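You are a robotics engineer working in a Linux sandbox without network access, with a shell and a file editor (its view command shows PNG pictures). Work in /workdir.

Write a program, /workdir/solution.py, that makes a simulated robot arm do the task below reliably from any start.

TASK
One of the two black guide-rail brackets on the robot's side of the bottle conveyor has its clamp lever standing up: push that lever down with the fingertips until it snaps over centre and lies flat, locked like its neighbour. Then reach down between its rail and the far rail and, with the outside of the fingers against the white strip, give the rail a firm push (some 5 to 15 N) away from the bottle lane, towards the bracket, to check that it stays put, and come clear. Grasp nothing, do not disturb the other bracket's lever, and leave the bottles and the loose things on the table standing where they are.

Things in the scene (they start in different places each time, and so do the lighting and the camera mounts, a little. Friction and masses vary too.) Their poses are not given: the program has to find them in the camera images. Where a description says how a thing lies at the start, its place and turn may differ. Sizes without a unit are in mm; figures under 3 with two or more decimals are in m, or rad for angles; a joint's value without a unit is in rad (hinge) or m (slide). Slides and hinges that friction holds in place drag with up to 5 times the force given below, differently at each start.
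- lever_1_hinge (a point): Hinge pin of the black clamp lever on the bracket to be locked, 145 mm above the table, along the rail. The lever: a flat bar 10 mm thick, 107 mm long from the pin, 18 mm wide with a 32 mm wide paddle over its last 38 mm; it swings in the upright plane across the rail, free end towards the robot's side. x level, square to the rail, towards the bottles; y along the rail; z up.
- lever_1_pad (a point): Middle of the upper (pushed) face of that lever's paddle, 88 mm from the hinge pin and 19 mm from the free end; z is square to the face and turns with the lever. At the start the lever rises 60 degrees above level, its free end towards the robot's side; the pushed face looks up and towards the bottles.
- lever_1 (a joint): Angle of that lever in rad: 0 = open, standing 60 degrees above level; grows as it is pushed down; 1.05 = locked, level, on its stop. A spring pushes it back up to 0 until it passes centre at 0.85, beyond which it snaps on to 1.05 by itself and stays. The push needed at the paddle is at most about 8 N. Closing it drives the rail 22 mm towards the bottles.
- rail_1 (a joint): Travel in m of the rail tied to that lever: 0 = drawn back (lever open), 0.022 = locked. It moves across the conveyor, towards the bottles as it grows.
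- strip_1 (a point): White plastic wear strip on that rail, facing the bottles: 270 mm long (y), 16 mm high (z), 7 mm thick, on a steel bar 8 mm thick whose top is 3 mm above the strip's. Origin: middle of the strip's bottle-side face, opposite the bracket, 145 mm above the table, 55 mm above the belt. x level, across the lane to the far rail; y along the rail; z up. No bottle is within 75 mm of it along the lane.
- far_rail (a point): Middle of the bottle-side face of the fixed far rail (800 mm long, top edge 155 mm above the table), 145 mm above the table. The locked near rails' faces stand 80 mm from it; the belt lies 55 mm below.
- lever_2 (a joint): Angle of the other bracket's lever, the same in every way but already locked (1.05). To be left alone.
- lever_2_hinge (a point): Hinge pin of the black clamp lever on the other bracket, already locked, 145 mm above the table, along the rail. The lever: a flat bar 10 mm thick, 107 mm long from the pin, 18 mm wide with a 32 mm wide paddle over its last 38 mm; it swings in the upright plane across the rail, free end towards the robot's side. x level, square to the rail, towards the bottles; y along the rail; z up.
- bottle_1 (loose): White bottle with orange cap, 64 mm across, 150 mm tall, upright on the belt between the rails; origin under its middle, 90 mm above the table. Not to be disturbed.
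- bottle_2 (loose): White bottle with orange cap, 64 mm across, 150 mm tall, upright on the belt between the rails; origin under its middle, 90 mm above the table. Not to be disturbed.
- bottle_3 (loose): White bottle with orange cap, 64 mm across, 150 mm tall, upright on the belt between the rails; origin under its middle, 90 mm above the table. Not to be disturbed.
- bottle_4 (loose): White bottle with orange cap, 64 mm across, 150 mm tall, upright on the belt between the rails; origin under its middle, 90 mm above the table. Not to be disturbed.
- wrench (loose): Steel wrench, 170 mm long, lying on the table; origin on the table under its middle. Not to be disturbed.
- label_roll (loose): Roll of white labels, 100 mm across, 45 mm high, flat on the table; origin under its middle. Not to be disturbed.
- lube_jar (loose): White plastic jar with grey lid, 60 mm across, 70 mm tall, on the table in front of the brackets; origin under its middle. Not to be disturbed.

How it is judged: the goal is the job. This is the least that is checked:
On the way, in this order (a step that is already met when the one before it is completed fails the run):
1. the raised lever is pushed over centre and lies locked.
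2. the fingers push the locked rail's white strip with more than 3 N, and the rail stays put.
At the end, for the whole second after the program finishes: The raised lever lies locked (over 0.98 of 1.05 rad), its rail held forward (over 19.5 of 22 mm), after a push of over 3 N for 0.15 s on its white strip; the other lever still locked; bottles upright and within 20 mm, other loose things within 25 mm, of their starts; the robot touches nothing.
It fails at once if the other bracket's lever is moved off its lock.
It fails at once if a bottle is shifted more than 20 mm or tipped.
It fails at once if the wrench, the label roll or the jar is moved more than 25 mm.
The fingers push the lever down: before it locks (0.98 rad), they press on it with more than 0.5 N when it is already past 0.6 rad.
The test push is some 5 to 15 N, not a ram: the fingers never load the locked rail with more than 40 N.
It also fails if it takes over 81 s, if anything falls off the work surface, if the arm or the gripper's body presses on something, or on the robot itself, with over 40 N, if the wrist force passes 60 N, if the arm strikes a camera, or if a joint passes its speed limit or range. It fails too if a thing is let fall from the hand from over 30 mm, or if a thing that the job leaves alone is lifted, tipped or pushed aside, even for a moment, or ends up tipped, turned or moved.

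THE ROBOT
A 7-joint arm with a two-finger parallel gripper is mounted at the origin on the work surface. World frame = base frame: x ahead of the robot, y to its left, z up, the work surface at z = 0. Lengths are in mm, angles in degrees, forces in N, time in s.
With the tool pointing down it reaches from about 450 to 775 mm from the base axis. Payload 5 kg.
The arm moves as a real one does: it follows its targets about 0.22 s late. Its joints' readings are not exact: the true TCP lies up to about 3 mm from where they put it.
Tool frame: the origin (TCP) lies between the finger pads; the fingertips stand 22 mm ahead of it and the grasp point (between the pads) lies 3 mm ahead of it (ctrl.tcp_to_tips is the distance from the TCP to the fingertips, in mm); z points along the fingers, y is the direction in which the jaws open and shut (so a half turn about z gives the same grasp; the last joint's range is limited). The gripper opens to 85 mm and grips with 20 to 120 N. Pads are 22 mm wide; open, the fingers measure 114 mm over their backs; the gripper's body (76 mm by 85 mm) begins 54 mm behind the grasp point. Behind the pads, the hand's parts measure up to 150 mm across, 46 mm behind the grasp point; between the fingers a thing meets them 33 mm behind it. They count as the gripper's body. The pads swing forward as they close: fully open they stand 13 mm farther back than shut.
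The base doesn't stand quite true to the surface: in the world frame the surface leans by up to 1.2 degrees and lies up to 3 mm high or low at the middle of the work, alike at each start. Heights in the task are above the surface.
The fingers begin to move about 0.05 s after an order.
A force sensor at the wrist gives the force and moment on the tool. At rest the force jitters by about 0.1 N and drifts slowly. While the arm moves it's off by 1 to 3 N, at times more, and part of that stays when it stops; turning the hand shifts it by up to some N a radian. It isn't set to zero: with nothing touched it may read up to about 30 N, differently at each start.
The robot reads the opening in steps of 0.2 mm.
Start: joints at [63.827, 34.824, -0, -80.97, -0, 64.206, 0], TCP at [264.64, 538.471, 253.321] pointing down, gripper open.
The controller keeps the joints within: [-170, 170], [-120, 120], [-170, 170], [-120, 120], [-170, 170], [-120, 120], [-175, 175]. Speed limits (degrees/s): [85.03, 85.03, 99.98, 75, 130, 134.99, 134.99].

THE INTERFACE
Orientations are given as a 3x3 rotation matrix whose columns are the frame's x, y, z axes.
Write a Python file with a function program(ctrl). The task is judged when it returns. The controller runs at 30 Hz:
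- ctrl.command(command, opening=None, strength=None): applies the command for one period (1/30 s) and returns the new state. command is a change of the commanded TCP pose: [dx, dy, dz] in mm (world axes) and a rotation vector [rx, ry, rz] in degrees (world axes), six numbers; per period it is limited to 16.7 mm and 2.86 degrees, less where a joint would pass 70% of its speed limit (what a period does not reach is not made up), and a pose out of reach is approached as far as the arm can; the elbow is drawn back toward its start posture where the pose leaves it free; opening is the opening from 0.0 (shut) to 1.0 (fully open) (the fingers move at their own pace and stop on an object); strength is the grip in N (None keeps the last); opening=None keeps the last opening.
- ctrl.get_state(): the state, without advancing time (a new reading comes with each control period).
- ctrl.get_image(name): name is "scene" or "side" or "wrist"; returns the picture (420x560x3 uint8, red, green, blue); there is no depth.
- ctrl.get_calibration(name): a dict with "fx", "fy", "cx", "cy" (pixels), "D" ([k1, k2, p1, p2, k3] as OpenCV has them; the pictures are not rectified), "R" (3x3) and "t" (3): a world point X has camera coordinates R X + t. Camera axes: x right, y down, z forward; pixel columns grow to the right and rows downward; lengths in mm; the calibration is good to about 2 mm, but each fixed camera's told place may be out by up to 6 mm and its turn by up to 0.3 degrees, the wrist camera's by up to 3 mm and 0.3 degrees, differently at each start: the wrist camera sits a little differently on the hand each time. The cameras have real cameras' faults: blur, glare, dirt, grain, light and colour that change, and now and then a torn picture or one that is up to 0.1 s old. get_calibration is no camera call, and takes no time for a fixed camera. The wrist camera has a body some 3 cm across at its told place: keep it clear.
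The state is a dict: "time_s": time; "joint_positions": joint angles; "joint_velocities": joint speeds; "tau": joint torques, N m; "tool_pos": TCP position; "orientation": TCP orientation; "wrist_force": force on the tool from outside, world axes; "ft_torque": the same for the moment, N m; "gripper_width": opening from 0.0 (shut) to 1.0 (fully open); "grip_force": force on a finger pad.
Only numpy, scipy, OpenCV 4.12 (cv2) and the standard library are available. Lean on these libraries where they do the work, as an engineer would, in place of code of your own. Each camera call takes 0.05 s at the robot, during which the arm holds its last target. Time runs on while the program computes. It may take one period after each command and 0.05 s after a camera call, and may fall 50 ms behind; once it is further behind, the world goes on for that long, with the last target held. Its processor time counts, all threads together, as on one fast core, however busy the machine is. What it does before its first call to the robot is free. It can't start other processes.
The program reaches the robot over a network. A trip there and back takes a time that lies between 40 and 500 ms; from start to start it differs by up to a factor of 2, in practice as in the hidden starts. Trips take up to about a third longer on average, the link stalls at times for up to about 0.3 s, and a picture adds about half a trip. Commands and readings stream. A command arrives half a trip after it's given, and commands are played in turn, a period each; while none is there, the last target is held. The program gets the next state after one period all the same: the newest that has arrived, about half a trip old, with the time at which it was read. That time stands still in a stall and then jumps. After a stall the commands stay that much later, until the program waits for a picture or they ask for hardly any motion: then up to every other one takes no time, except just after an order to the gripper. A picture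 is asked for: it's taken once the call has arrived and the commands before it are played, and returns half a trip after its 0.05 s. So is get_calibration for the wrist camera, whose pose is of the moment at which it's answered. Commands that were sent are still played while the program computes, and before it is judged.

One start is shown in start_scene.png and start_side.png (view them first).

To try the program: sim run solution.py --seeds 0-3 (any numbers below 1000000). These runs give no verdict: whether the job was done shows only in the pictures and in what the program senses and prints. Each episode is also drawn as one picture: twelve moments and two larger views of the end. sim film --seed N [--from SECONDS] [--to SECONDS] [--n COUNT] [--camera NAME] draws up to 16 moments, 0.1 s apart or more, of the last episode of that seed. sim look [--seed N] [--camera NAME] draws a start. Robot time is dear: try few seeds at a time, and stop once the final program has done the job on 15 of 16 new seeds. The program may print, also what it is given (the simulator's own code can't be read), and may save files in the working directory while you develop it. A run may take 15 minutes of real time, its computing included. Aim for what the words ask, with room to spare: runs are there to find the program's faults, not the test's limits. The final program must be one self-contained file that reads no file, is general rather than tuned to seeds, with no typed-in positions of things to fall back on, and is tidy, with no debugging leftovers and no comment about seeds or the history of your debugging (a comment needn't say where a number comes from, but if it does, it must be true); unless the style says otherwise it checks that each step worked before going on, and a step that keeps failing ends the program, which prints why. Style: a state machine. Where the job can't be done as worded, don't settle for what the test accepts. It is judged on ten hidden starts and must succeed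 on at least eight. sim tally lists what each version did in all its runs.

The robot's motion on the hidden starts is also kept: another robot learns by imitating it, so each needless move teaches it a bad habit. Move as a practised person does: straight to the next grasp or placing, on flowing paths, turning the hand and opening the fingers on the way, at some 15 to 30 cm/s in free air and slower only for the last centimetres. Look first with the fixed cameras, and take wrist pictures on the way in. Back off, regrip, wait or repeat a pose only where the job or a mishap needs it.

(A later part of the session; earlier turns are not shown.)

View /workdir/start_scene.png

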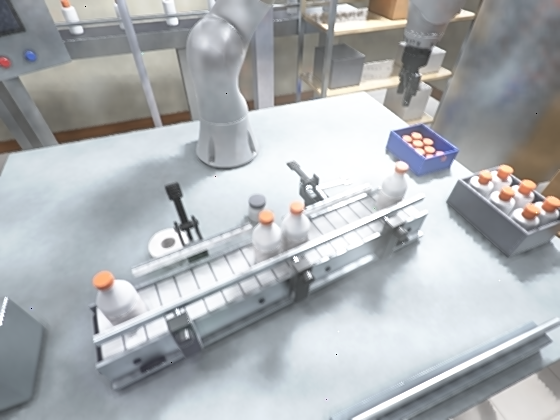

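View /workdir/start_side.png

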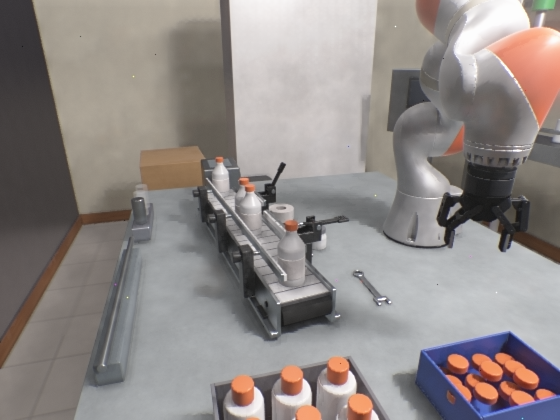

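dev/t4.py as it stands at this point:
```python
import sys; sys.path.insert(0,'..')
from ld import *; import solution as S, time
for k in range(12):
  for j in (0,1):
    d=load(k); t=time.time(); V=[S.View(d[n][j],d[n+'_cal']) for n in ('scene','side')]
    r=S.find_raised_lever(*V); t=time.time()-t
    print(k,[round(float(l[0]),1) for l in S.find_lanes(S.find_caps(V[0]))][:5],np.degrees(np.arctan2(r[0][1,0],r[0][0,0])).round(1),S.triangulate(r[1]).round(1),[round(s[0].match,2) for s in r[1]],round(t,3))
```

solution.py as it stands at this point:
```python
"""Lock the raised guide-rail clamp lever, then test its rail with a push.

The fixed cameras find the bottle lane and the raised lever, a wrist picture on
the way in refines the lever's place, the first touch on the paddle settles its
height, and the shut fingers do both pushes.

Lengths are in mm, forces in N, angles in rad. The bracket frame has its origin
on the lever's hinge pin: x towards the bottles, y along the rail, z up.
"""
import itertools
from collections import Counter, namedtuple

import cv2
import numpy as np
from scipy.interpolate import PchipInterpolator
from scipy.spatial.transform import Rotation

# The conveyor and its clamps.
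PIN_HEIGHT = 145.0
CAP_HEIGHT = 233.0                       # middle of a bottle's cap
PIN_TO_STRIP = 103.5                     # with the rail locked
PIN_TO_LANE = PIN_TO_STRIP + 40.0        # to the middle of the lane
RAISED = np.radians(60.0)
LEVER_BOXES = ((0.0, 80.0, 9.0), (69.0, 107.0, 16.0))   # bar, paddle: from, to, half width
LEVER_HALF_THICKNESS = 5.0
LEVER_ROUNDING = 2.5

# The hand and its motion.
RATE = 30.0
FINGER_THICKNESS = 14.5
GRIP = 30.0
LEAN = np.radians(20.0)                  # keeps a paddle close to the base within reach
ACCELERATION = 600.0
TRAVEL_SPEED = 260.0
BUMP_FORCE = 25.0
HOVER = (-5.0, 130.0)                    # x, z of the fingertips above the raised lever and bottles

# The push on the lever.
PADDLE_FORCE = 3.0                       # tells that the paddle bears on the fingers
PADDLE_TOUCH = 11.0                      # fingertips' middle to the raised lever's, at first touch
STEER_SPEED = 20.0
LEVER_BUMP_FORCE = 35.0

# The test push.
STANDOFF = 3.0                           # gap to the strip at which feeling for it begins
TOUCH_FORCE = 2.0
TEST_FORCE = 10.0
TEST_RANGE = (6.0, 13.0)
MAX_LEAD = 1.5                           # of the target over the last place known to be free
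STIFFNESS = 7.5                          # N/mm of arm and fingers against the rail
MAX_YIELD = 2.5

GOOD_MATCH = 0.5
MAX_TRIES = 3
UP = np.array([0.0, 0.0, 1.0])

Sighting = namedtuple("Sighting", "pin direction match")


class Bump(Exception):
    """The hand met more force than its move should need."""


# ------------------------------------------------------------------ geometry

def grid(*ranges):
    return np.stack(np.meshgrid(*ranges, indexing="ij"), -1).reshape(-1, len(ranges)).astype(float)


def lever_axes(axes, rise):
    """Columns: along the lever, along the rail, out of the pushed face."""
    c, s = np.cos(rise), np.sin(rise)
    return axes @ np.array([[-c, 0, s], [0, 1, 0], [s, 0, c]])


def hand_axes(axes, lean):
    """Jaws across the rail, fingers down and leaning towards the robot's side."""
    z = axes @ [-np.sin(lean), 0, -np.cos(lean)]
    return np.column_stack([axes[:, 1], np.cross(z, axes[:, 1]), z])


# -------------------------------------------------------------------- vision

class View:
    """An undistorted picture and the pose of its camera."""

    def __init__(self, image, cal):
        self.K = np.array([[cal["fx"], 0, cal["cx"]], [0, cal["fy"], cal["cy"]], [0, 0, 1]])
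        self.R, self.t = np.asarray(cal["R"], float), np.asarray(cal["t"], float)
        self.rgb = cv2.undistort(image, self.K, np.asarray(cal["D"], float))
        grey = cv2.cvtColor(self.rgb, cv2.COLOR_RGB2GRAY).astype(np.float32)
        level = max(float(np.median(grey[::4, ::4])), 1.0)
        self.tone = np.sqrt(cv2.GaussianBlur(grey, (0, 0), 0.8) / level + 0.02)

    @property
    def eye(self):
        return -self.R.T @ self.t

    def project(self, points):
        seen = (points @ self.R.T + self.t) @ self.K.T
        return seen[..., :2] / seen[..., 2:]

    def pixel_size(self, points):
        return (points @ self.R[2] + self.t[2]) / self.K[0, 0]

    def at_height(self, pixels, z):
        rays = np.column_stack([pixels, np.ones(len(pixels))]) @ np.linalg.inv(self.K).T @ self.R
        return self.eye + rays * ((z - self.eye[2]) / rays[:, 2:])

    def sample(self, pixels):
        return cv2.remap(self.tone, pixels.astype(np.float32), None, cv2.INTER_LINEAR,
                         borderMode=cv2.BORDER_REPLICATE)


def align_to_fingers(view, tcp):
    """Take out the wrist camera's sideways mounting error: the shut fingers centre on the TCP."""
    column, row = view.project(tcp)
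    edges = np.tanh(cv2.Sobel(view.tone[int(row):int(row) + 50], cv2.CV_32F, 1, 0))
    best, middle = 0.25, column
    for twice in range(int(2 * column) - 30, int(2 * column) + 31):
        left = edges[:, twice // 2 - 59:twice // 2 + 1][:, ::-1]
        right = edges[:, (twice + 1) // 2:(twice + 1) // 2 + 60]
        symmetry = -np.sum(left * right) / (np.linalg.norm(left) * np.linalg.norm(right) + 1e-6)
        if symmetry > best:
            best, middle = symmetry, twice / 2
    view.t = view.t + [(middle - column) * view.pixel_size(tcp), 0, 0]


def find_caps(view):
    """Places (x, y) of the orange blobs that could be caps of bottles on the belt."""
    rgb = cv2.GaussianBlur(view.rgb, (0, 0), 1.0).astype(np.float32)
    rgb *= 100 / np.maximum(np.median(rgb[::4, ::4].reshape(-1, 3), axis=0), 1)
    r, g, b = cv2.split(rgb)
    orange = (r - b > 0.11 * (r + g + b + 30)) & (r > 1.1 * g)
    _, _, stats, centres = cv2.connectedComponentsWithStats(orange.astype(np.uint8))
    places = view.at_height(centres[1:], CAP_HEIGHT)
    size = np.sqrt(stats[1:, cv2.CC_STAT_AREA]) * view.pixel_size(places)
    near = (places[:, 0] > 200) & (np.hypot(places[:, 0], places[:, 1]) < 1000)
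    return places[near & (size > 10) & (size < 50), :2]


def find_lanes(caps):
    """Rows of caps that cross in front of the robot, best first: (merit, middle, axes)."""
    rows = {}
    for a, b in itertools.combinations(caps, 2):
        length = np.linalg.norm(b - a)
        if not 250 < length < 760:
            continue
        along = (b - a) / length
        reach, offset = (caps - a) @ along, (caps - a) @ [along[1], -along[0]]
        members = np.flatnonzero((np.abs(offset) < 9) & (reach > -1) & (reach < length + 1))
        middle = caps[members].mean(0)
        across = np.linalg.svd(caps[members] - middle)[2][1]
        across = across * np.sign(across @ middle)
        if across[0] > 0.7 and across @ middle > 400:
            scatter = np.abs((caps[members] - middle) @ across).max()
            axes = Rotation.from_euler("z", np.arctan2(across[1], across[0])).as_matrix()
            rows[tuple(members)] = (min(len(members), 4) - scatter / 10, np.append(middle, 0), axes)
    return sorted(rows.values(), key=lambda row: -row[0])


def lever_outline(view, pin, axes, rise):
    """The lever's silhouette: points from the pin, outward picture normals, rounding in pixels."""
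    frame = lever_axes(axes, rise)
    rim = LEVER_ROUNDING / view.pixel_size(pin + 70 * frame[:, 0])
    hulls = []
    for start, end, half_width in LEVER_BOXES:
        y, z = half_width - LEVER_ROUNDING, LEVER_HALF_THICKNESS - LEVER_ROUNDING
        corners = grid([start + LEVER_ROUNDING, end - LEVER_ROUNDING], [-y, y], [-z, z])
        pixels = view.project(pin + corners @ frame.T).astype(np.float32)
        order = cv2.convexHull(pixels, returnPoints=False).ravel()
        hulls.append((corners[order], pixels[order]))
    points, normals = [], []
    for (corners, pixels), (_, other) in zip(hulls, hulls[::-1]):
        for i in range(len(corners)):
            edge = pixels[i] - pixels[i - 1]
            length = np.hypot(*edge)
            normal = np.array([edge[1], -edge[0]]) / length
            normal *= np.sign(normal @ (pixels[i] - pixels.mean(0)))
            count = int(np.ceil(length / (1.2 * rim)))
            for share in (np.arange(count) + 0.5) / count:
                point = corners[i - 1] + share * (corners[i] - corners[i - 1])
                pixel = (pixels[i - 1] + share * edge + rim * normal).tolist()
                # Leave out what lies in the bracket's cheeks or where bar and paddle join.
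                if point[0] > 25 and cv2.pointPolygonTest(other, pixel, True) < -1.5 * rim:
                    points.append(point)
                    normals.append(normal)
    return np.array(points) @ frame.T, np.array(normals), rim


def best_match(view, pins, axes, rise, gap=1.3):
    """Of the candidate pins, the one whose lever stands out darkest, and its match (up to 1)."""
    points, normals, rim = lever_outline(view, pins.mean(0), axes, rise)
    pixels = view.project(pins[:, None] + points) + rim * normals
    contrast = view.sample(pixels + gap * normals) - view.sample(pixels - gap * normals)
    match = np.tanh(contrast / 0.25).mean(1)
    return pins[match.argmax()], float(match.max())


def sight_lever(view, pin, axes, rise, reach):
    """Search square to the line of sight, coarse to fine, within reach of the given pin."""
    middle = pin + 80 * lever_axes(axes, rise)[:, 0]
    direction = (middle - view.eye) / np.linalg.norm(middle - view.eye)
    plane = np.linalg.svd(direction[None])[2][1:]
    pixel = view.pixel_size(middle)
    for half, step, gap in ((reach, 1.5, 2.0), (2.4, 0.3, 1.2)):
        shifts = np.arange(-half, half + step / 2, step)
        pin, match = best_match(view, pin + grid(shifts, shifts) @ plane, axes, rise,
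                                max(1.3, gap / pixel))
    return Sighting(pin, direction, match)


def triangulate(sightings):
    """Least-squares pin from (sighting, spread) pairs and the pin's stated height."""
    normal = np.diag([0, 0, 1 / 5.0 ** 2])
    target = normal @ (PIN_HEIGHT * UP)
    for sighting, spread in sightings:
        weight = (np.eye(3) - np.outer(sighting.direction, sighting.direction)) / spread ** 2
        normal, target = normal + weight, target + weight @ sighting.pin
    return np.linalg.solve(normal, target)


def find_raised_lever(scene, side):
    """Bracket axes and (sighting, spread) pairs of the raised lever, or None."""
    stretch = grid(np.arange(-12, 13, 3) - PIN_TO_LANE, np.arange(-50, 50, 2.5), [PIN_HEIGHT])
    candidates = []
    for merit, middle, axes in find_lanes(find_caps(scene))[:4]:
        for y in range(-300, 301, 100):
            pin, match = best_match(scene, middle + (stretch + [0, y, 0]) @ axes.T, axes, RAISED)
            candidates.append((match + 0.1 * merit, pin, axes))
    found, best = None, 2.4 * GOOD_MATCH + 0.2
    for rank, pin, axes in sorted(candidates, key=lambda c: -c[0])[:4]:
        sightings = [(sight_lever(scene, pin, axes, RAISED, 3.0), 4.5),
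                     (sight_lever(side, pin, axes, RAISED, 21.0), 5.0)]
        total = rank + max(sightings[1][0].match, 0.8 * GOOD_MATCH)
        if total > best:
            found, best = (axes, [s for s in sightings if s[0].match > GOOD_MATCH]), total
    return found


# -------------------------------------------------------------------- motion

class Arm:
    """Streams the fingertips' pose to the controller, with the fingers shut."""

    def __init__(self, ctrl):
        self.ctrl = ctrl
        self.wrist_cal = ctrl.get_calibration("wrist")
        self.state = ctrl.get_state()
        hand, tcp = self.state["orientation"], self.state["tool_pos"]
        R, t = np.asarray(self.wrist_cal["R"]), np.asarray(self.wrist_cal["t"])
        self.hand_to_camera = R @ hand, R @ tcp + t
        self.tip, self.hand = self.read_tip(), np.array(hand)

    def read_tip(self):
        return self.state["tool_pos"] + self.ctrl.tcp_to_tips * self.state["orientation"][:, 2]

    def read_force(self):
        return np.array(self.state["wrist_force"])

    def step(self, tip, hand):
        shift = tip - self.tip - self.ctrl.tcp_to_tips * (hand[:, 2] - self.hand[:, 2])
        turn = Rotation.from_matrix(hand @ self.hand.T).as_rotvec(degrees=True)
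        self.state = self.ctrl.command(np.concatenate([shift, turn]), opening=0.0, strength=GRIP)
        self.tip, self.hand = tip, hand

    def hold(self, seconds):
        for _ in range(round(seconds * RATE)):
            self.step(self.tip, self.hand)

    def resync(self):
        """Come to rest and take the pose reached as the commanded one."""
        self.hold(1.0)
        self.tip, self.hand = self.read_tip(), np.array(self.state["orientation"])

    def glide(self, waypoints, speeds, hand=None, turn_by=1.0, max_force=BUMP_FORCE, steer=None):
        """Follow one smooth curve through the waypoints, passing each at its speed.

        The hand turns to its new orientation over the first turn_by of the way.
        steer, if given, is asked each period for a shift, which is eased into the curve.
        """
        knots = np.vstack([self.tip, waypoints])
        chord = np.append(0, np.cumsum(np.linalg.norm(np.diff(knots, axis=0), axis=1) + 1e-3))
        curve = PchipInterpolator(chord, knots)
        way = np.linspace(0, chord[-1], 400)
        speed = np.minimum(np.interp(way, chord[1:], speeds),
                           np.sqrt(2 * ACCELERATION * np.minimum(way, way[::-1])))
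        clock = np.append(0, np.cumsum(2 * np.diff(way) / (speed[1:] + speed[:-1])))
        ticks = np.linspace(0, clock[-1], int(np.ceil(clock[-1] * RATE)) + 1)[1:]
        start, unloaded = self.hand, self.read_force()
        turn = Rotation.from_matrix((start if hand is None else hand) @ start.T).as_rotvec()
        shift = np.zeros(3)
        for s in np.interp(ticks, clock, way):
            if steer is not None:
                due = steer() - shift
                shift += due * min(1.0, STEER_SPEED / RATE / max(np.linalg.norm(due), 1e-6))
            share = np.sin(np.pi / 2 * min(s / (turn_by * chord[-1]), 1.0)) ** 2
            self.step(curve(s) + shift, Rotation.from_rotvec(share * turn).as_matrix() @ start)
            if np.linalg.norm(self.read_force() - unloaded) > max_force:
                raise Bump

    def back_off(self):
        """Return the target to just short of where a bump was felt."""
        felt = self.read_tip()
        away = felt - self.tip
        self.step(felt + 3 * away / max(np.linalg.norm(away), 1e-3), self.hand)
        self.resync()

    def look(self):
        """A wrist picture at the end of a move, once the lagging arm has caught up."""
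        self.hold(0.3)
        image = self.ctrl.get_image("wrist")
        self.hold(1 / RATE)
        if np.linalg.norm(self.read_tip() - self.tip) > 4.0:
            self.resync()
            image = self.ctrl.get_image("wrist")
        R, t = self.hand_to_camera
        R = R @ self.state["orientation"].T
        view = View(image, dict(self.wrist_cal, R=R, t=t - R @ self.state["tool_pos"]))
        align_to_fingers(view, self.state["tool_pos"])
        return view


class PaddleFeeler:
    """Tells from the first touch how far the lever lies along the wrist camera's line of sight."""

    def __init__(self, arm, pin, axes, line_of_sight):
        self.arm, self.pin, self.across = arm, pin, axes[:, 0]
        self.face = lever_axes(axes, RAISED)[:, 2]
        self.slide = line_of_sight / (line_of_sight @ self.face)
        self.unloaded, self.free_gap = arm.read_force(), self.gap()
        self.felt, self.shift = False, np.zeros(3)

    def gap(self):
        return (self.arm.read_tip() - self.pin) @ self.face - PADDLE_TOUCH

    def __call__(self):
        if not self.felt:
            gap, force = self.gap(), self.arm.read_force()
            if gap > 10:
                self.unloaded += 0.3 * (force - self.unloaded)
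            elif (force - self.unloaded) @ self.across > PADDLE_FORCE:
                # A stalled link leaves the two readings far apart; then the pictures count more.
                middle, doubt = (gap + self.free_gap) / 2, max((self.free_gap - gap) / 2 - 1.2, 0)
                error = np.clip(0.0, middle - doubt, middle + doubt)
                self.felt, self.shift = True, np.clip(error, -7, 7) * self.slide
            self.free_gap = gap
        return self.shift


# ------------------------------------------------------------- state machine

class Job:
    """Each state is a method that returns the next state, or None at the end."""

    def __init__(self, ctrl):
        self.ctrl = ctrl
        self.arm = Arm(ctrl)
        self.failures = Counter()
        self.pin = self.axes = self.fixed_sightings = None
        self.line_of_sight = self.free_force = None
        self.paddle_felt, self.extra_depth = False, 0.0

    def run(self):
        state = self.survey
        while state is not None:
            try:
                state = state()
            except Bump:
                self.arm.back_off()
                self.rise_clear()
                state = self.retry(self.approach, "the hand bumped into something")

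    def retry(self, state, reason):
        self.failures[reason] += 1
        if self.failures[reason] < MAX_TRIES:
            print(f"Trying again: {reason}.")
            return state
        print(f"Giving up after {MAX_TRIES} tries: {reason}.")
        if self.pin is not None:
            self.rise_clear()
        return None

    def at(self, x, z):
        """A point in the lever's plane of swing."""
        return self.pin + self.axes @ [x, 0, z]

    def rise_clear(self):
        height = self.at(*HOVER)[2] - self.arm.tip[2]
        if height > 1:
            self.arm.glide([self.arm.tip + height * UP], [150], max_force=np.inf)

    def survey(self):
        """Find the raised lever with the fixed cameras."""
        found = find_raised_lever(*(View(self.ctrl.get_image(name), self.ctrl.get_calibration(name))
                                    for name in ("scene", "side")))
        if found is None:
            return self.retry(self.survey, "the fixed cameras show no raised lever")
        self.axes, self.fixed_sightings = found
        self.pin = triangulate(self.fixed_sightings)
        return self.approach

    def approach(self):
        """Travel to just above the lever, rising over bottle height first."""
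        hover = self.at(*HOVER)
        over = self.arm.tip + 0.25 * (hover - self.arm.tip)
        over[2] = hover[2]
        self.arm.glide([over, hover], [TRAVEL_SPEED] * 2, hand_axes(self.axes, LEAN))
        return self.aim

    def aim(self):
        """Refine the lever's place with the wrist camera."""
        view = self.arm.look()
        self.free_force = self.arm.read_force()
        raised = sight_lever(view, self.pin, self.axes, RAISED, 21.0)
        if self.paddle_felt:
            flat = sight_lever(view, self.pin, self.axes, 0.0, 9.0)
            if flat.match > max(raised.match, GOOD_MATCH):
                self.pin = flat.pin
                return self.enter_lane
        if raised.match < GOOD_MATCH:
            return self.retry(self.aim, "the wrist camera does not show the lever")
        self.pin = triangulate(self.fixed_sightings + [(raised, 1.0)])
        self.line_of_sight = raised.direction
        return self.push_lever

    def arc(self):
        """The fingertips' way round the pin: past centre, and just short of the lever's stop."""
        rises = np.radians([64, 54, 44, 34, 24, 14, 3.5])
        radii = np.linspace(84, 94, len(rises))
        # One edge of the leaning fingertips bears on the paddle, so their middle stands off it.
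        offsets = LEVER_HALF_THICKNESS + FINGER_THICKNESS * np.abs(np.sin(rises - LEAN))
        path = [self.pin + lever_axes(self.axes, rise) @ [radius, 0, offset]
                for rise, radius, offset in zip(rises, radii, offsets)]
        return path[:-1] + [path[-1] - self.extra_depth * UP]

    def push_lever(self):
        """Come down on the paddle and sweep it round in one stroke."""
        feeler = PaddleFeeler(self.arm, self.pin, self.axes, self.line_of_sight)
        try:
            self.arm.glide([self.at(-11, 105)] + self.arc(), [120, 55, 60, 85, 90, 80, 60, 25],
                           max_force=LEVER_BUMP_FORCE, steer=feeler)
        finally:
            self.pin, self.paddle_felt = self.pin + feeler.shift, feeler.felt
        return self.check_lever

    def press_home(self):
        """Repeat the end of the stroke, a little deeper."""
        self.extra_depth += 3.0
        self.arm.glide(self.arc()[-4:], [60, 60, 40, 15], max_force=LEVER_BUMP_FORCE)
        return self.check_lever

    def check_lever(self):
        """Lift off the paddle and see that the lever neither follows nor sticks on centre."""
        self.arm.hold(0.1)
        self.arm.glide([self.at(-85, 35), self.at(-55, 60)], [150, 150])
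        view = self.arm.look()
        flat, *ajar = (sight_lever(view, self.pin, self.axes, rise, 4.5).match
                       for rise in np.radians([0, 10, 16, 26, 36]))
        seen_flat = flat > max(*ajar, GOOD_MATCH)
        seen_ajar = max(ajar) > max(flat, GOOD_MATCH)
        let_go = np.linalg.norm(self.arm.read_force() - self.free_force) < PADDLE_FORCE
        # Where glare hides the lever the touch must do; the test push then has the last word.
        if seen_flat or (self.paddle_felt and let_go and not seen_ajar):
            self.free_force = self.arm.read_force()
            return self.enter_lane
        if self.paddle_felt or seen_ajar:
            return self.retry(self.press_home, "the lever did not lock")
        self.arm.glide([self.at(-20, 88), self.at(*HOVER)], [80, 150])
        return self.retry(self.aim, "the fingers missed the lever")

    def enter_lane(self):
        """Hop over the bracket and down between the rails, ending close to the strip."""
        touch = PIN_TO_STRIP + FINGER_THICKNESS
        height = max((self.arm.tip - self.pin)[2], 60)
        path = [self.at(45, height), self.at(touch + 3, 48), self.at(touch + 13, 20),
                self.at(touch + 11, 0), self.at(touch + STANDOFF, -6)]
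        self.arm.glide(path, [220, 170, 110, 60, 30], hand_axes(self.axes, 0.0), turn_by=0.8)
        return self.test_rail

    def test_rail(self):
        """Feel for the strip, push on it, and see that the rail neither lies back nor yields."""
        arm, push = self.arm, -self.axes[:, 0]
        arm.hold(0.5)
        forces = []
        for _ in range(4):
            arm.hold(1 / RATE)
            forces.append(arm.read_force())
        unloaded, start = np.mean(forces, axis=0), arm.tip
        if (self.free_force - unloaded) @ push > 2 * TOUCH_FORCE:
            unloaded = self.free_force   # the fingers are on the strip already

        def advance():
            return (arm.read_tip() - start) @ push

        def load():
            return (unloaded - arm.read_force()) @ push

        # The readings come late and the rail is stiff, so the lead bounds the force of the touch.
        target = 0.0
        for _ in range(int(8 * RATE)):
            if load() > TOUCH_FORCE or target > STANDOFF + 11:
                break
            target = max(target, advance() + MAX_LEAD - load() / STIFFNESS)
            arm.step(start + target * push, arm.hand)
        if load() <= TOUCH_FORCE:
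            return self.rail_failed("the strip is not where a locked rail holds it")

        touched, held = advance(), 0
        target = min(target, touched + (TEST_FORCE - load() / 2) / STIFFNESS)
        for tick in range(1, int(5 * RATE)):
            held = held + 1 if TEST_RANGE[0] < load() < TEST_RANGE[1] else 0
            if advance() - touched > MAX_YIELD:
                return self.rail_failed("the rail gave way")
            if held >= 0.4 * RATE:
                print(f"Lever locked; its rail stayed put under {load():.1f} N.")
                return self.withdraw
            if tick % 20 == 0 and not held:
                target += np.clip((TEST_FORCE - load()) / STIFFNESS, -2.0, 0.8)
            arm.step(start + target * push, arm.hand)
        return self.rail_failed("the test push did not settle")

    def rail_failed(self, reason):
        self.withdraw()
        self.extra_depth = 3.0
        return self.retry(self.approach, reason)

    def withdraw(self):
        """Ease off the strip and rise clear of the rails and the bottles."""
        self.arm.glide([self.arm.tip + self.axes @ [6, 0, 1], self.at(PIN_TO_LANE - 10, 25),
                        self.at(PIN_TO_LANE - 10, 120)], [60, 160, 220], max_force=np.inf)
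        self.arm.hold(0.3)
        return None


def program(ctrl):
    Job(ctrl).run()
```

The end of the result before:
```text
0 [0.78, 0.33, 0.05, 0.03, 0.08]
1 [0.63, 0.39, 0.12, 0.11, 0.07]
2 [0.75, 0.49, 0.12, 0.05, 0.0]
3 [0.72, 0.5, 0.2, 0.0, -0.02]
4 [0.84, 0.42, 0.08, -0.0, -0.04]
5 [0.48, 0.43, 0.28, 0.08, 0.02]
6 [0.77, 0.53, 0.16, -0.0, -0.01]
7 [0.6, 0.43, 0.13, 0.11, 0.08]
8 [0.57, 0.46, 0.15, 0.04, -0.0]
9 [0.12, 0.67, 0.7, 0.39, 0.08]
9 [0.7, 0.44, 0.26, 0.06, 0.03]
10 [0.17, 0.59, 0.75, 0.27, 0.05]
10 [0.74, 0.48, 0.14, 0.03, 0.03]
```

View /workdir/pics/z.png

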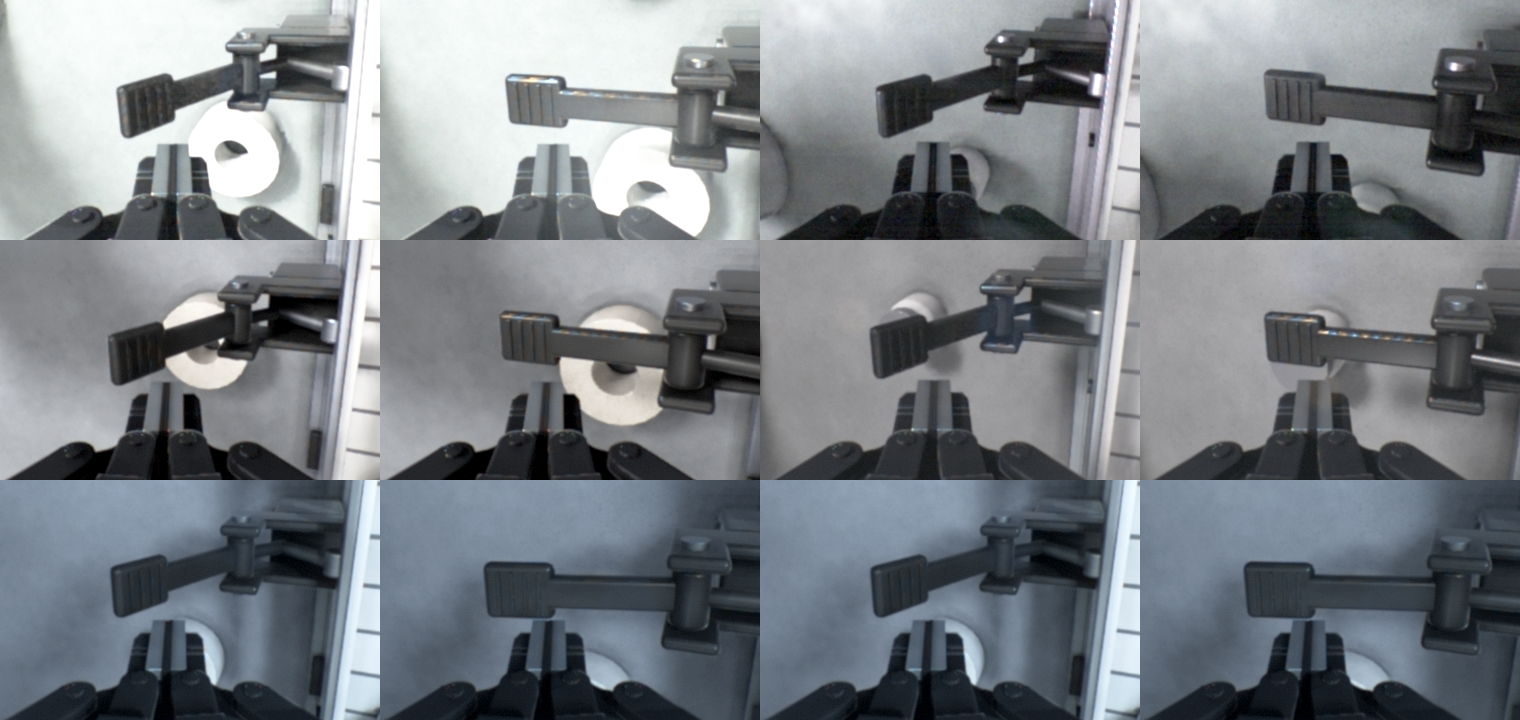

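```bash
cd /workdir; python3 - <<'E'
s=open('solution.py').read()
def rep(a,b):
    global s
    assert s.count(a)==1,a
    s=s.replace(a,b)
rep("rise, 4.5).match","rise, 0.0).match")
rep("[0, 10, 16, 26, 36]","[0, 12, 19, 27, 36]")
rep("flat > max(*ajar, GOOD_MATCH)","flat > max(*ajar, FAIR_MATCH)")
rep("max(ajar) > max(flat, GOOD_MATCH)","max(ajar) > max(flat + 0.2, GOOD_MATCH)")
rep("max(raised.match, GOOD_MATCH)","max(raised.match, FAIR_MATCH)")
rep("raised.match < GOOD_MATCH","raised.match < FAIR_MATCH")
rep('''GOOD_MATCH = 0.5
''','''GOOD_MATCH = 0.5
FAIR_MATCH = 0.35                        # enough where the lever's place is already known
MIN_EVIDENCE = 1.4                       # both fixed cameras' matches and the lane's merit together
''')
rep("None, 2.4 * GOOD_MATCH + 0.2","None, MIN_EVIDENCE")
rep('''        total = rank + max(sightings[1][0].match, 0.8 * GOOD_MATCH)
        if total > best:
            found, best = (axes, [s for s in sightings if s[0].match > GOOD_MATCH]), total
''','''        # Bottles can hide the lever from the side camera, so a poor match there rules nothing out.
        evidence = rank + max(sightings[1][0].match, FAIR_MATCH)
        clear = [pair for pair in sightings if pair[0].match > GOOD_MATCH]
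        if evidence > best and sightings[0][0].match > FAIR_MATCH and clear:
            found, best = (axes, [sightings[0]] + [p for p in sightings[1:] if p in clear]), evidence
''')
a=s.index("        sightings = [(sight_lever(scene"); b=s.index("    return found")
s=s[:a]+'''        sightings = [(sight_lever(scene, pin, axes, RAISED, 3.0), 4.5)]
        # Bottles can hide the lever from the side camera, so a poor match there rules nothing out.
        profile = sight_lever(side, pin, axes, RAISED, 21.0)
        if profile.match > GOOD_MATCH:
            sightings.append((profile, 5.0))
        evidence = rank + max(profile.match, FAIR_MATCH)
        if evidence > best:
            found, best = (axes, sightings), evidence
'''+s[b:]
rep("MIN_EVIDENCE = 1.4 ","MIN_EVIDENCE = 1.3 ")
open('solution.py','w').write(s)
E
cat solution.py; (cd dev; python3 t4.py | awk 'NR%2'); sim run solution.py --seeds 100-103
```

```text
"""Lock the raised guide-rail clamp lever, then test its rail with a push.

The fixed cameras find the bottle lane and the raised lever, a wrist picture on
the way in refines the lever's place, the first touch on the paddle settles its
height, and the shut fingers do both pushes.

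Lengths are in mm, forces in N, angles in rad. The bracket frame has its origin
on the lever's hinge pin: x towards the bottles, y along the rail, z up.
"""
import itertools
from collections import Counter, namedtuple

import cv2
import numpy as np
from scipy.interpolate import PchipInterpolator
from scipy.spatial.transform import Rotation

# The conveyor and its clamps.
PIN_HEIGHT = 145.0
CAP_HEIGHT = 233.0                       # middle of a bottle's cap
PIN_TO_STRIP = 103.5                     # with the rail locked
PIN_TO_LANE = PIN_TO_STRIP + 40.0        # to the middle of the lane
RAISED = np.radians(60.0)
LEVER_BOXES = ((0.0, 80.0, 9.0), (69.0, 107.0, 16.0))   # bar, paddle: from, to, half width
LEVER_HALF_THICKNESS = 5.0
LEVER_ROUNDING = 2.5

# The hand and its motion.
RATE = 30.0
FINGER_THICKNESS = 14.5
GRIP = 30.0
LEAN = np.radians(20.0)                  # keeps a paddle close to the base within reach
ACCELERATION = 600.0
TRAVEL_SPEED = 260.0
BUMP_FORCE = 25.0
HOVER = (-5.0, 130.0)                    # x, z of the fingertips above the raised lever and bottles

# The push on the lever.
PADDLE_FORCE = 3.0                       # tells that the paddle bears on the fingers
PADDLE_TOUCH = 11.0                      # fingertips' middle to the raised lever's, at first touch
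STEER_SPEED = 20.0
LEVER_BUMP_FORCE = 35.0

# The test push.
STANDOFF = 3.0                           # gap to the strip at which feeling for it begins
TOUCH_FORCE = 2.0
TEST_FORCE = 10.0
TEST_RANGE = (6.0, 13.0)
MAX_LEAD = 1.5                           # of the target over the last place known to be free
STIFFNESS = 7.5                          # N/mm of arm and fingers against the rail
MAX_YIELD = 2.5

GOOD_MATCH = 0.5
FAIR_MATCH = 0.35                        # enough where the lever's place is already known
MIN_EVIDENCE = 1.3                       # both fixed cameras' matches and the lane's merit together
MAX_TRIES = 3
UP = np.array([0.0, 0.0, 1.0])

Sighting = namedtuple("Sighting", "pin direction match")


class Bump(Exception):
    """The hand met more force than its move should need."""


# ------------------------------------------------------------------ geometry

def grid(*ranges):
    return np.stack(np.meshgrid(*ranges, indexing="ij"), -1).reshape(-1, len(ranges)).astype(float)


def lever_axes(axes, rise):
    """Columns: along the lever, along the rail, out of the pushed face."""
    c, s = np.cos(rise), np.sin(rise)
    return axes @ np.array([[-c, 0, s], [0, 1, 0], [s, 0, c]])


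def hand_axes(axes, lean):
    """Jaws across the rail, fingers down and leaning towards the robot's side."""
    z = axes @ [-np.sin(lean), 0, -np.cos(lean)]
    return np.column_stack([axes[:, 1], np.cross(z, axes[:, 1]), z])


# -------------------------------------------------------------------- vision

class View:
    """An undistorted picture and the pose of its camera."""

    def __init__(self, image, cal):
        self.K = np.array([[cal["fx"], 0, cal["cx"]], [0, cal["fy"], cal["cy"]], [0, 0, 1]])
        self.R, self.t = np.asarray(cal["R"], float), np.asarray(cal["t"], float)
        self.rgb = cv2.undistort(image, self.K, np.asarray(cal["D"], float))
        grey = cv2.cvtColor(self.rgb, cv2.COLOR_RGB2GRAY).astype(np.float32)
        level = max(float(np.median(grey[::4, ::4])), 1.0)
        self.tone = np.sqrt(cv2.GaussianBlur(grey, (0, 0), 0.8) / level + 0.02)

    @property
    def eye(self):
        return -self.R.T @ self.t

    def project(self, points):
        seen = (points @ self.R.T + self.t) @ self.K.T
        return seen[..., :2] / seen[..., 2:]

    def pixel_size(self, points):
        return (points @ self.R[2] + self.t[2]) / self.K[0, 0]

    def at_height(self, pixels, z):
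        rays = np.column_stack([pixels, np.ones(len(pixels))]) @ np.linalg.inv(self.K).T @ self.R
        return self.eye + rays * ((z - self.eye[2]) / rays[:, 2:])

    def sample(self, pixels):
        return cv2.remap(self.tone, pixels.astype(np.float32), None, cv2.INTER_LINEAR,
                         borderMode=cv2.BORDER_REPLICATE)


def align_to_fingers(view, tcp):
    """Take out the wrist camera's sideways mounting error: the shut fingers centre on the TCP."""
    column, row = view.project(tcp)
    edges = np.tanh(cv2.Sobel(view.tone[int(row):int(row) + 50], cv2.CV_32F, 1, 0))
    best, middle = 0.25, column
    for twice in range(int(2 * column) - 30, int(2 * column) + 31):
        left = edges[:, twice // 2 - 59:twice // 2 + 1][:, ::-1]
        right = edges[:, (twice + 1) // 2:(twice + 1) // 2 + 60]
        symmetry = -np.sum(left * right) / (np.linalg.norm(left) * np.linalg.norm(right) + 1e-6)
        if symmetry > best:
            best, middle = symmetry, twice / 2
    view.t = view.t + [(middle - column) * view.pixel_size(tcp), 0, 0]


def find_caps(view):
    """Places (x, y) of the orange blobs that could be caps of bottles on the belt."""
    rgb = cv2.GaussianBlur(view.rgb, (0, 0), 1.0).astype(np.float32)
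    rgb *= 100 / np.maximum(np.median(rgb[::4, ::4].reshape(-1, 3), axis=0), 1)
    r, g, b = cv2.split(rgb)
    orange = (r - b > 0.11 * (r + g + b + 30)) & (r > 1.1 * g)
    _, _, stats, centres = cv2.connectedComponentsWithStats(orange.astype(np.uint8))
    places = view.at_height(centres[1:], CAP_HEIGHT)
    size = np.sqrt(stats[1:, cv2.CC_STAT_AREA]) * view.pixel_size(places)
    near = (places[:, 0] > 200) & (np.hypot(places[:, 0], places[:, 1]) < 1000)
    return places[near & (size > 10) & (size < 50), :2]


def find_lanes(caps):
    """Rows of caps that cross in front of the robot, best first: (merit, middle, axes)."""
    rows = {}
    for a, b in itertools.combinations(caps, 2):
        length = np.linalg.norm(b - a)
        if not 250 < length < 760:
            continue
        along = (b - a) / length
        reach, offset = (caps - a) @ along, (caps - a) @ [along[1], -along[0]]
        members = np.flatnonzero((np.abs(offset) < 9) & (reach > -1) & (reach < length + 1))
        middle = caps[members].mean(0)
        across = np.linalg.svd(caps[members] - middle)[2][1]
        across = across * np.sign(across @ middle)
        if across[0] > 0.7 and across @ middle > 400:
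            scatter = np.abs((caps[members] - middle) @ across).max()
            axes = Rotation.from_euler("z", np.arctan2(across[1], across[0])).as_matrix()
            rows[tuple(members)] = (min(len(members), 4) - scatter / 10, np.append(middle, 0), axes)
    return sorted(rows.values(), key=lambda row: -row[0])


def lever_outline(view, pin, axes, rise):
    """The lever's silhouette: points from the pin, outward picture normals, rounding in pixels."""
    frame = lever_axes(axes, rise)
    rim = LEVER_ROUNDING / view.pixel_size(pin + 70 * frame[:, 0])
    hulls = []
    for start, end, half_width in LEVER_BOXES:
        y, z = half_width - LEVER_ROUNDING, LEVER_HALF_THICKNESS - LEVER_ROUNDING
        corners = grid([start + LEVER_ROUNDING, end - LEVER_ROUNDING], [-y, y], [-z, z])
        pixels = view.project(pin + corners @ frame.T).astype(np.float32)
        order = cv2.convexHull(pixels, returnPoints=False).ravel()
        hulls.append((corners[order], pixels[order]))
    points, normals = [], []
    for (corners, pixels), (_, other) in zip(hulls, hulls[::-1]):
        for i in range(len(corners)):
            edge = pixels[i] - pixels[i - 1]
            length = np.hypot(*edge)
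            normal = np.array([edge[1], -edge[0]]) / length
            normal *= np.sign(normal @ (pixels[i] - pixels.mean(0)))
            count = int(np.ceil(length / (1.2 * rim)))
            for share in (np.arange(count) + 0.5) / count:
                point = corners[i - 1] + share * (corners[i] - corners[i - 1])
                pixel = (pixels[i - 1] + share * edge + rim * normal).tolist()
                # Leave out what lies in the bracket's cheeks or where bar and paddle join.
                if point[0] > 25 and cv2.pointPolygonTest(other, pixel, True) < -1.5 * rim:
                    points.append(point)
                    normals.append(normal)
    return np.array(points) @ frame.T, np.array(normals), rim


def best_match(view, pins, axes, rise, gap=1.3):
    """Of the candidate pins, the one whose lever stands out darkest, and its match (up to 1)."""
    points, normals, rim = lever_outline(view, pins.mean(0), axes, rise)
    pixels = view.project(pins[:, None] + points) + rim * normals
    contrast = view.sample(pixels + gap * normals) - view.sample(pixels - gap * normals)
    match = np.tanh(contrast / 0.25).mean(1)
    return pins[match.argmax()], float(match.max())


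def sight_lever(view, pin, axes, rise, reach):
    """Search square to the line of sight, coarse to fine, within reach of the given pin."""
    middle = pin + 80 * lever_axes(axes, rise)[:, 0]
    direction = (middle - view.eye) / np.linalg.norm(middle - view.eye)
    plane = np.linalg.svd(direction[None])[2][1:]
    pixel = view.pixel_size(middle)
    for half, step, gap in ((reach, 1.5, 2.0), (2.4, 0.3, 1.2)):
        shifts = np.arange(-half, half + step / 2, step)
        pin, match = best_match(view, pin + grid(shifts, shifts) @ plane, axes, rise,
                                max(1.3, gap / pixel))
    return Sighting(pin, direction, match)


def triangulate(sightings):
    """Least-squares pin from (sighting, spread) pairs and the pin's stated height."""
    normal = np.diag([0, 0, 1 / 5.0 ** 2])
    target = normal @ (PIN_HEIGHT * UP)
    for sighting, spread in sightings:
        weight = (np.eye(3) - np.outer(sighting.direction, sighting.direction)) / spread ** 2
        normal, target = normal + weight, target + weight @ sighting.pin
    return np.linalg.solve(normal, target)


def find_raised_lever(scene, side):
    """Bracket axes and (sighting, spread) pairs of the raised lever, or None."""
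    stretch = grid(np.arange(-12, 13, 3) - PIN_TO_LANE, np.arange(-50, 50, 2.5), [PIN_HEIGHT])
    candidates = []
    for merit, middle, axes in find_lanes(find_caps(scene))[:4]:
        for y in range(-300, 301, 100):
            pin, match = best_match(scene, middle + (stretch + [0, y, 0]) @ axes.T, axes, RAISED)
            candidates.append((match + 0.1 * merit, pin, axes))
    found, best = None, MIN_EVIDENCE
    for rank, pin, axes in sorted(candidates, key=lambda c: -c[0])[:4]:
        sightings = [(sight_lever(scene, pin, axes, RAISED, 3.0), 4.5)]
        # Bottles can hide the lever from the side camera, so a poor match there rules nothing out.
        profile = sight_lever(side, pin, axes, RAISED, 21.0)
        if profile.match > GOOD_MATCH:
            sightings.append((profile, 5.0))
        evidence = rank + max(profile.match, FAIR_MATCH)
        if evidence > best:
            found, best = (axes, sightings), evidence
    return found


# -------------------------------------------------------------------- motion

class Arm:
    """Streams the fingertips' pose to the controller, with the fingers shut."""

    def __init__(self, ctrl):
        self.ctrl = ctrl
        self.wrist_cal = ctrl.get_calibration("wrist")
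        self.state = ctrl.get_state()
        hand, tcp = self.state["orientation"], self.state["tool_pos"]
        R, t = np.asarray(self.wrist_cal["R"]), np.asarray(self.wrist_cal["t"])
        self.hand_to_camera = R @ hand, R @ tcp + t
        self.tip, self.hand = self.read_tip(), np.array(hand)

    def read_tip(self):
        return self.state["tool_pos"] + self.ctrl.tcp_to_tips * self.state["orientation"][:, 2]

    def read_force(self):
        return np.array(self.state["wrist_force"])

    def step(self, tip, hand):
        shift = tip - self.tip - self.ctrl.tcp_to_tips * (hand[:, 2] - self.hand[:, 2])
        turn = Rotation.from_matrix(hand @ self.hand.T).as_rotvec(degrees=True)
        self.state = self.ctrl.command(np.concatenate([shift, turn]), opening=0.0, strength=GRIP)
        self.tip, self.hand = tip, hand

    def hold(self, seconds):
        for _ in range(round(seconds * RATE)):
            self.step(self.tip, self.hand)

    def resync(self):
        """Come to rest and take the pose reached as the commanded one."""
        self.hold(1.0)
        self.tip, self.hand = self.read_tip(), np.array(self.state["orientation"])

    def glide(self, waypoints, speeds, hand=None, turn_by=1.0, max_force=BUMP_FORCE, steer=None):
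        """Follow one smooth curve through the waypoints, passing each at its speed.

        The hand turns to its new orientation over the first turn_by of the way.
        steer, if given, is asked each period for a shift, which is eased into the curve.
        """
        knots = np.vstack([self.tip, waypoints])
        chord = np.append(0, np.cumsum(np.linalg.norm(np.diff(knots, axis=0), axis=1) + 1e-3))
        curve = PchipInterpolator(chord, knots)
        way = np.linspace(0, chord[-1], 400)
        speed = np.minimum(np.interp(way, chord[1:], speeds),
                           np.sqrt(2 * ACCELERATION * np.minimum(way, way[::-1])))
        clock = np.append(0, np.cumsum(2 * np.diff(way) / (speed[1:] + speed[:-1])))
        ticks = np.linspace(0, clock[-1], int(np.ceil(clock[-1] * RATE)) + 1)[1:]
        start, unloaded = self.hand, self.read_force()
        turn = Rotation.from_matrix((start if hand is None else hand) @ start.T).as_rotvec()
        shift = np.zeros(3)
        for s in np.interp(ticks, clock, way):
            if steer is not None:
                due = steer() - shift
                shift += due * min(1.0, STEER_SPEED / RATE / max(np.linalg.norm(due), 1e-6))
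            share = np.sin(np.pi / 2 * min(s / (turn_by * chord[-1]), 1.0)) ** 2
            self.step(curve(s) + shift, Rotation.from_rotvec(share * turn).as_matrix() @ start)
            if np.linalg.norm(self.read_force() - unloaded) > max_force:
                raise Bump

    def back_off(self):
        """Return the target to just short of where a bump was felt."""
        felt = self.read_tip()
        away = felt - self.tip
        self.step(felt + 3 * away / max(np.linalg.norm(away), 1e-3), self.hand)
        self.resync()

    def look(self):
        """A wrist picture at the end of a move, once the lagging arm has caught up."""
        self.hold(0.3)
        image = self.ctrl.get_image("wrist")
        self.hold(1 / RATE)
        if np.linalg.norm(self.read_tip() - self.tip) > 4.0:
            self.resync()
            image = self.ctrl.get_image("wrist")
        R, t = self.hand_to_camera
        R = R @ self.state["orientation"].T
        view = View(image, dict(self.wrist_cal, R=R, t=t - R @ self.state["tool_pos"]))
        align_to_fingers(view, self.state["tool_pos"])
        return view


class PaddleFeeler:
    """Tells from the first touch how far the lever lies along the wrist camera's line of sight."""

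    def __init__(self, arm, pin, axes, line_of_sight):
        self.arm, self.pin, self.across = arm, pin, axes[:, 0]
        self.face = lever_axes(axes, RAISED)[:, 2]
        self.slide = line_of_sight / (line_of_sight @ self.face)
        self.unloaded, self.free_gap = arm.read_force(), self.gap()
        self.felt, self.shift = False, np.zeros(3)

    def gap(self):
        return (self.arm.read_tip() - self.pin) @ self.face - PADDLE_TOUCH

    def __call__(self):
        if not self.felt:
            gap, force = self.gap(), self.arm.read_force()
            if gap > 10:
                self.unloaded += 0.3 * (force - self.unloaded)
            elif (force - self.unloaded) @ self.across > PADDLE_FORCE:
                # A stalled link leaves the two readings far apart; then the pictures count more.
                middle, doubt = (gap + self.free_gap) / 2, max((self.free_gap - gap) / 2 - 1.2, 0)
                error = np.clip(0.0, middle - doubt, middle + doubt)
                self.felt, self.shift = True, np.clip(error, -7, 7) * self.slide
            self.free_gap = gap
        return self.shift


# ------------------------------------------------------------- state machine

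class Job:
    """Each state is a method that returns the next state, or None at the end."""

    def __init__(self, ctrl):
        self.ctrl = ctrl
        self.arm = Arm(ctrl)
        self.failures = Counter()
        self.pin = self.axes = self.fixed_sightings = None
        self.line_of_sight = self.free_force = None
        self.paddle_felt, self.extra_depth = False, 0.0

    def run(self):
        state = self.survey
        while state is not None:
            try:
                state = state()
            except Bump:
                self.arm.back_off()
                self.rise_clear()
                state = self.retry(self.approach, "the hand bumped into something")

    def retry(self, state, reason):
        self.failures[reason] += 1
        if self.failures[reason] < MAX_TRIES:
            print(f"Trying again: {reason}.")
            return state
        print(f"Giving up after {MAX_TRIES} tries: {reason}.")
        if self.pin is not None:
            self.rise_clear()
        return None

    def at(self, x, z):
        """A point in the lever's plane of swing."""
        return self.pin + self.axes @ [x, 0, z]

    def rise_clear(self):
        height = self.at(*HOVER)[2] - self.arm.tip[2]
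        if height > 1:
            self.arm.glide([self.arm.tip + height * UP], [150], max_force=np.inf)

    def survey(self):
        """Find the raised lever with the fixed cameras."""
        found = find_raised_lever(*(View(self.ctrl.get_image(name), self.ctrl.get_calibration(name))
                                    for name in ("scene", "side")))
        if found is None:
            return self.retry(self.survey, "the fixed cameras show no raised lever")
        self.axes, self.fixed_sightings = found
        self.pin = triangulate(self.fixed_sightings)
        return self.approach

    def approach(self):
        """Travel to just above the lever, rising over bottle height first."""
        hover = self.at(*HOVER)
        over = self.arm.tip + 0.25 * (hover - self.arm.tip)
        over[2] = hover[2]
        self.arm.glide([over, hover], [TRAVEL_SPEED] * 2, hand_axes(self.axes, LEAN))
        return self.aim

    def aim(self):
        """Refine the lever's place with the wrist camera."""
        view = self.arm.look()
        self.free_force = self.arm.read_force()
        raised = sight_lever(view, self.pin, self.axes, RAISED, 21.0)
        if self.paddle_felt:
            flat = sight_lever(view, self.pin, self.axes, 0.0, 9.0)
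            if flat.match > max(raised.match, FAIR_MATCH):
                self.pin = flat.pin
                return self.enter_lane
        if raised.match < FAIR_MATCH:
            return self.retry(self.aim, "the wrist camera does not show the lever")
        self.pin = triangulate(self.fixed_sightings + [(raised, 1.0)])
        self.line_of_sight = raised.direction
        return self.push_lever

    def arc(self):
        """The fingertips' way round the pin: past centre, and just short of the lever's stop."""
        rises = np.radians([64, 54, 44, 34, 24, 14, 3.5])
        radii = np.linspace(84, 94, len(rises))
        # One edge of the leaning fingertips bears on the paddle, so their middle stands off it.
        offsets = LEVER_HALF_THICKNESS + FINGER_THICKNESS * np.abs(np.sin(rises - LEAN))
        path = [self.pin + lever_axes(self.axes, rise) @ [radius, 0, offset]
                for rise, radius, offset in zip(rises, radii, offsets)]
        return path[:-1] + [path[-1] - self.extra_depth * UP]

    def push_lever(self):
        """Come down on the paddle and sweep it round in one stroke."""
        feeler = PaddleFeeler(self.arm, self.pin, self.axes, self.line_of_sight)
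        try:
            self.arm.glide([self.at(-11, 105)] + self.arc(), [120, 55, 60, 85, 90, 80, 60, 25],
                           max_force=LEVER_BUMP_FORCE, steer=feeler)
        finally:
            self.pin, self.paddle_felt = self.pin + feeler.shift, feeler.felt
        return self.check_lever

    def press_home(self):
        """Repeat the end of the stroke, a little deeper."""
        self.extra_depth += 3.0
        self.arm.glide(self.arc()[-4:], [60, 60, 40, 15], max_force=LEVER_BUMP_FORCE)
        return self.check_lever

    def check_lever(self):
        """Lift off the paddle and see that the lever neither follows nor sticks on centre."""
        self.arm.hold(0.1)
        self.arm.glide([self.at(-85, 35), self.at(-55, 60)], [150, 150])
        view = self.arm.look()
        flat, *ajar = (sight_lever(view, self.pin, self.axes, rise, 0.0).match
                       for rise in np.radians([0, 12, 19, 27, 36]))
        seen_flat = flat > max(*ajar, FAIR_MATCH)
        seen_ajar = max(ajar) > max(flat + 0.2, GOOD_MATCH)
        let_go = np.linalg.norm(self.arm.read_force() - self.free_force) < PADDLE_FORCE
        # Where glare hides the lever the touch must do; the test push then has the last word.
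        if seen_flat or (self.paddle_felt and let_go and not seen_ajar):
            self.free_force = self.arm.read_force()
            return self.enter_lane
        if self.paddle_felt or seen_ajar:
            return self.retry(self.press_home, "the lever did not lock")
        self.arm.glide([self.at(-20, 88), self.at(*HOVER)], [80, 150])
        return self.retry(self.aim, "the fingers missed the lever")

    def enter_lane(self):
        """Hop over the bracket and down between the rails, ending close to the strip."""
        touch = PIN_TO_STRIP + FINGER_THICKNESS
        height = max((self.arm.tip - self.pin)[2], 60)
        path = [self.at(45, height), self.at(touch + 3, 48), self.at(touch + 13, 20),
                self.at(touch + 11, 0), self.at(touch + STANDOFF, -6)]
        self.arm.glide(path, [220, 170, 110, 60, 30], hand_axes(self.axes, 0.0), turn_by=0.8)
        return self.test_rail

    def test_rail(self):
        """Feel for the strip, push on it, and see that the rail neither lies back nor yields."""
        arm, push = self.arm, -self.axes[:, 0]
        arm.hold(0.5)
        forces = []
        for _ in range(4):
            arm.hold(1 / RATE)
            forces.append(arm.read_force())
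        unloaded, start = np.mean(forces, axis=0), arm.tip
        if (self.free_force - unloaded) @ push > 2 * TOUCH_FORCE:
            unloaded = self.free_force   # the fingers are on the strip already

        def advance():
            return (arm.read_tip() - start) @ push

        def load():
            return (unloaded - arm.read_force()) @ push

        # The readings come late and the rail is stiff, so the lead bounds the force of the touch.
        target = 0.0
        for _ in range(int(8 * RATE)):
            if load() > TOUCH_FORCE or target > STANDOFF + 11:
                break
            target = max(target, advance() + MAX_LEAD - load() / STIFFNESS)
            arm.step(start + target * push, arm.hand)
        if load() <= TOUCH_FORCE:
            return self.rail_failed("the strip is not where a locked rail holds it")

        touched, held = advance(), 0
        target = min(target, touched + (TEST_FORCE - load() / 2) / STIFFNESS)
        for tick in range(1, int(5 * RATE)):
            held = held + 1 if TEST_RANGE[0] < load() < TEST_RANGE[1] else 0
            if advance() - touched > MAX_YIELD:
                return self.rail_failed("the rail gave way")
            if held >= 0.4 * RATE:
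                print(f"Lever locked; its rail stayed put under {load():.1f} N.")
                return self.withdraw
            if tick % 20 == 0 and not held:
                target += np.clip((TEST_FORCE - load()) / STIFFNESS, -2.0, 0.8)
            arm.step(start + target * push, arm.hand)
        return self.rail_failed("the test push did not settle")

    def rail_failed(self, reason):
        self.withdraw()
        self.extra_depth = 3.0
        return self.retry(self.approach, reason)

    def withdraw(self):
        """Ease off the strip and rise clear of the rails and the bottles."""
        self.arm.glide([self.arm.tip + self.axes @ [6, 0, 1], self.at(PIN_TO_LANE - 10, 25),
                        self.at(PIN_TO_LANE - 10, 120)], [60, 160, 220], max_force=np.inf)
        self.arm.hold(0.3)
        return None


def program(ctrl):
    Job(ctrl).run()
0 [3.8, 2.9, 2.8, 2.7, 2.6] -11.9 [ 452.9 -143.6  144.5] [0.83, 0.9] 0.097
1 [3.7, 3.0, 2.9, 2.7, 2.0] 20.4 [514.3 -42.7 142.4] [0.81, 0.9] 0.085
2 [3.9, 3.0, 3.0, 2.8, 2.0] -16.6 [ 476.6 -228.9  143. ] [0.8, 0.84] 0.086
3 [3.7, 2.7, 2.7, 2.0, 2.0] -6.7 [ 486.3 -218.   146.2] [0.84, 0.85] 0.088
4 [2.8, 2.8, 2.8, 2.6, 2.5] 14.9 [528.2 -62.9 143.2] [0.78, 0.92] 0.089
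5 [3.9, 3.8, 3.0, 2.9, 2.8] -17.3 [601.7 170.2 138.8] [0.81, 0.77] 0.089
6 [3.7, 3.0, 2.9, 2.8, 2.0] -0.5 [481.2 237.1 140.4] [0.89, 0.93] 0.087
7 [3.7, 3.0, 2.9, 2.8, 2.0] -10.6 [ 503.4 -146.2  145.3] [0.72, 0.74] 0.088
8 [3.5, 2.9, 2.8, 2.7, 2.0] -3.3 [538.  193.5 140.9] [0.75, 0.86] 0.084
9 [3.6, 2.9, 2.9, 2.8, 2.7] -5.0 [519.7  79.4 140. ] [0.88, 0.78] 0.091
10 [3.9, 3.9, 2.9, 2.9, 2.9] -7.0 [ 444.9 -247.6  144. ] [0.83, 0.9] 0.092
11 [3.8, 3.7, 2.8, 2.8, 2.7] -8.8 [550.8 237.3 141.4] [0.83, 0.84] 0.081
seed 100: ran (15.5 s, 0.09 s of it while the program computed)
  peaks (forces smoothed over 0.04 s; joint_speed as a share of its limit): {'wrist_N': 11.81, 'joint_speed': 0.42}
  printed:
    Lever locked; its rail stayed put under 10.7 N.
seed 101: ran (17.22 s, 0.09 s of it while the program computed)
  peaks (forces smoothed over 0.04 s; joint_speed as a share of its limit): {'wrist_N': 11.94, 'joint_speed': 0.37}
  printed:
    Lever locked; its rail stayed put under 10.9 N.
seed 102: ran (15.86 s, 0.09 s of it while the program computed)
  peaks (forces smoothed over 0.04 s; joint_speed as a share of its limit): {'wrist_N': 12.47, 'joint_speed': 0.38}
  printed:
    Lever locked; its rail stayed put under 11.0 N.
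seed 103: ran (15.75 s, 0.09 s of it while the program computed)
  peaks (forces smoothed over 0.04 s; joint_speed as a share of its limit): {'wrist_N': 12.52, 'joint_speed': 0.45}
  printed:
    Lever locked; its rail stayed put under 11.2 N.
seed 100 drawn, picture: /workdir/pics/film_30_100.png
seed 101 drawn, picture: /workdir/pics/film_30_101.png
seed 102 drawn, picture: /workdir/pics/film_30_102.png
seed 103 drawn, picture: /workdir/pics/film_30_103.png
4 run
```

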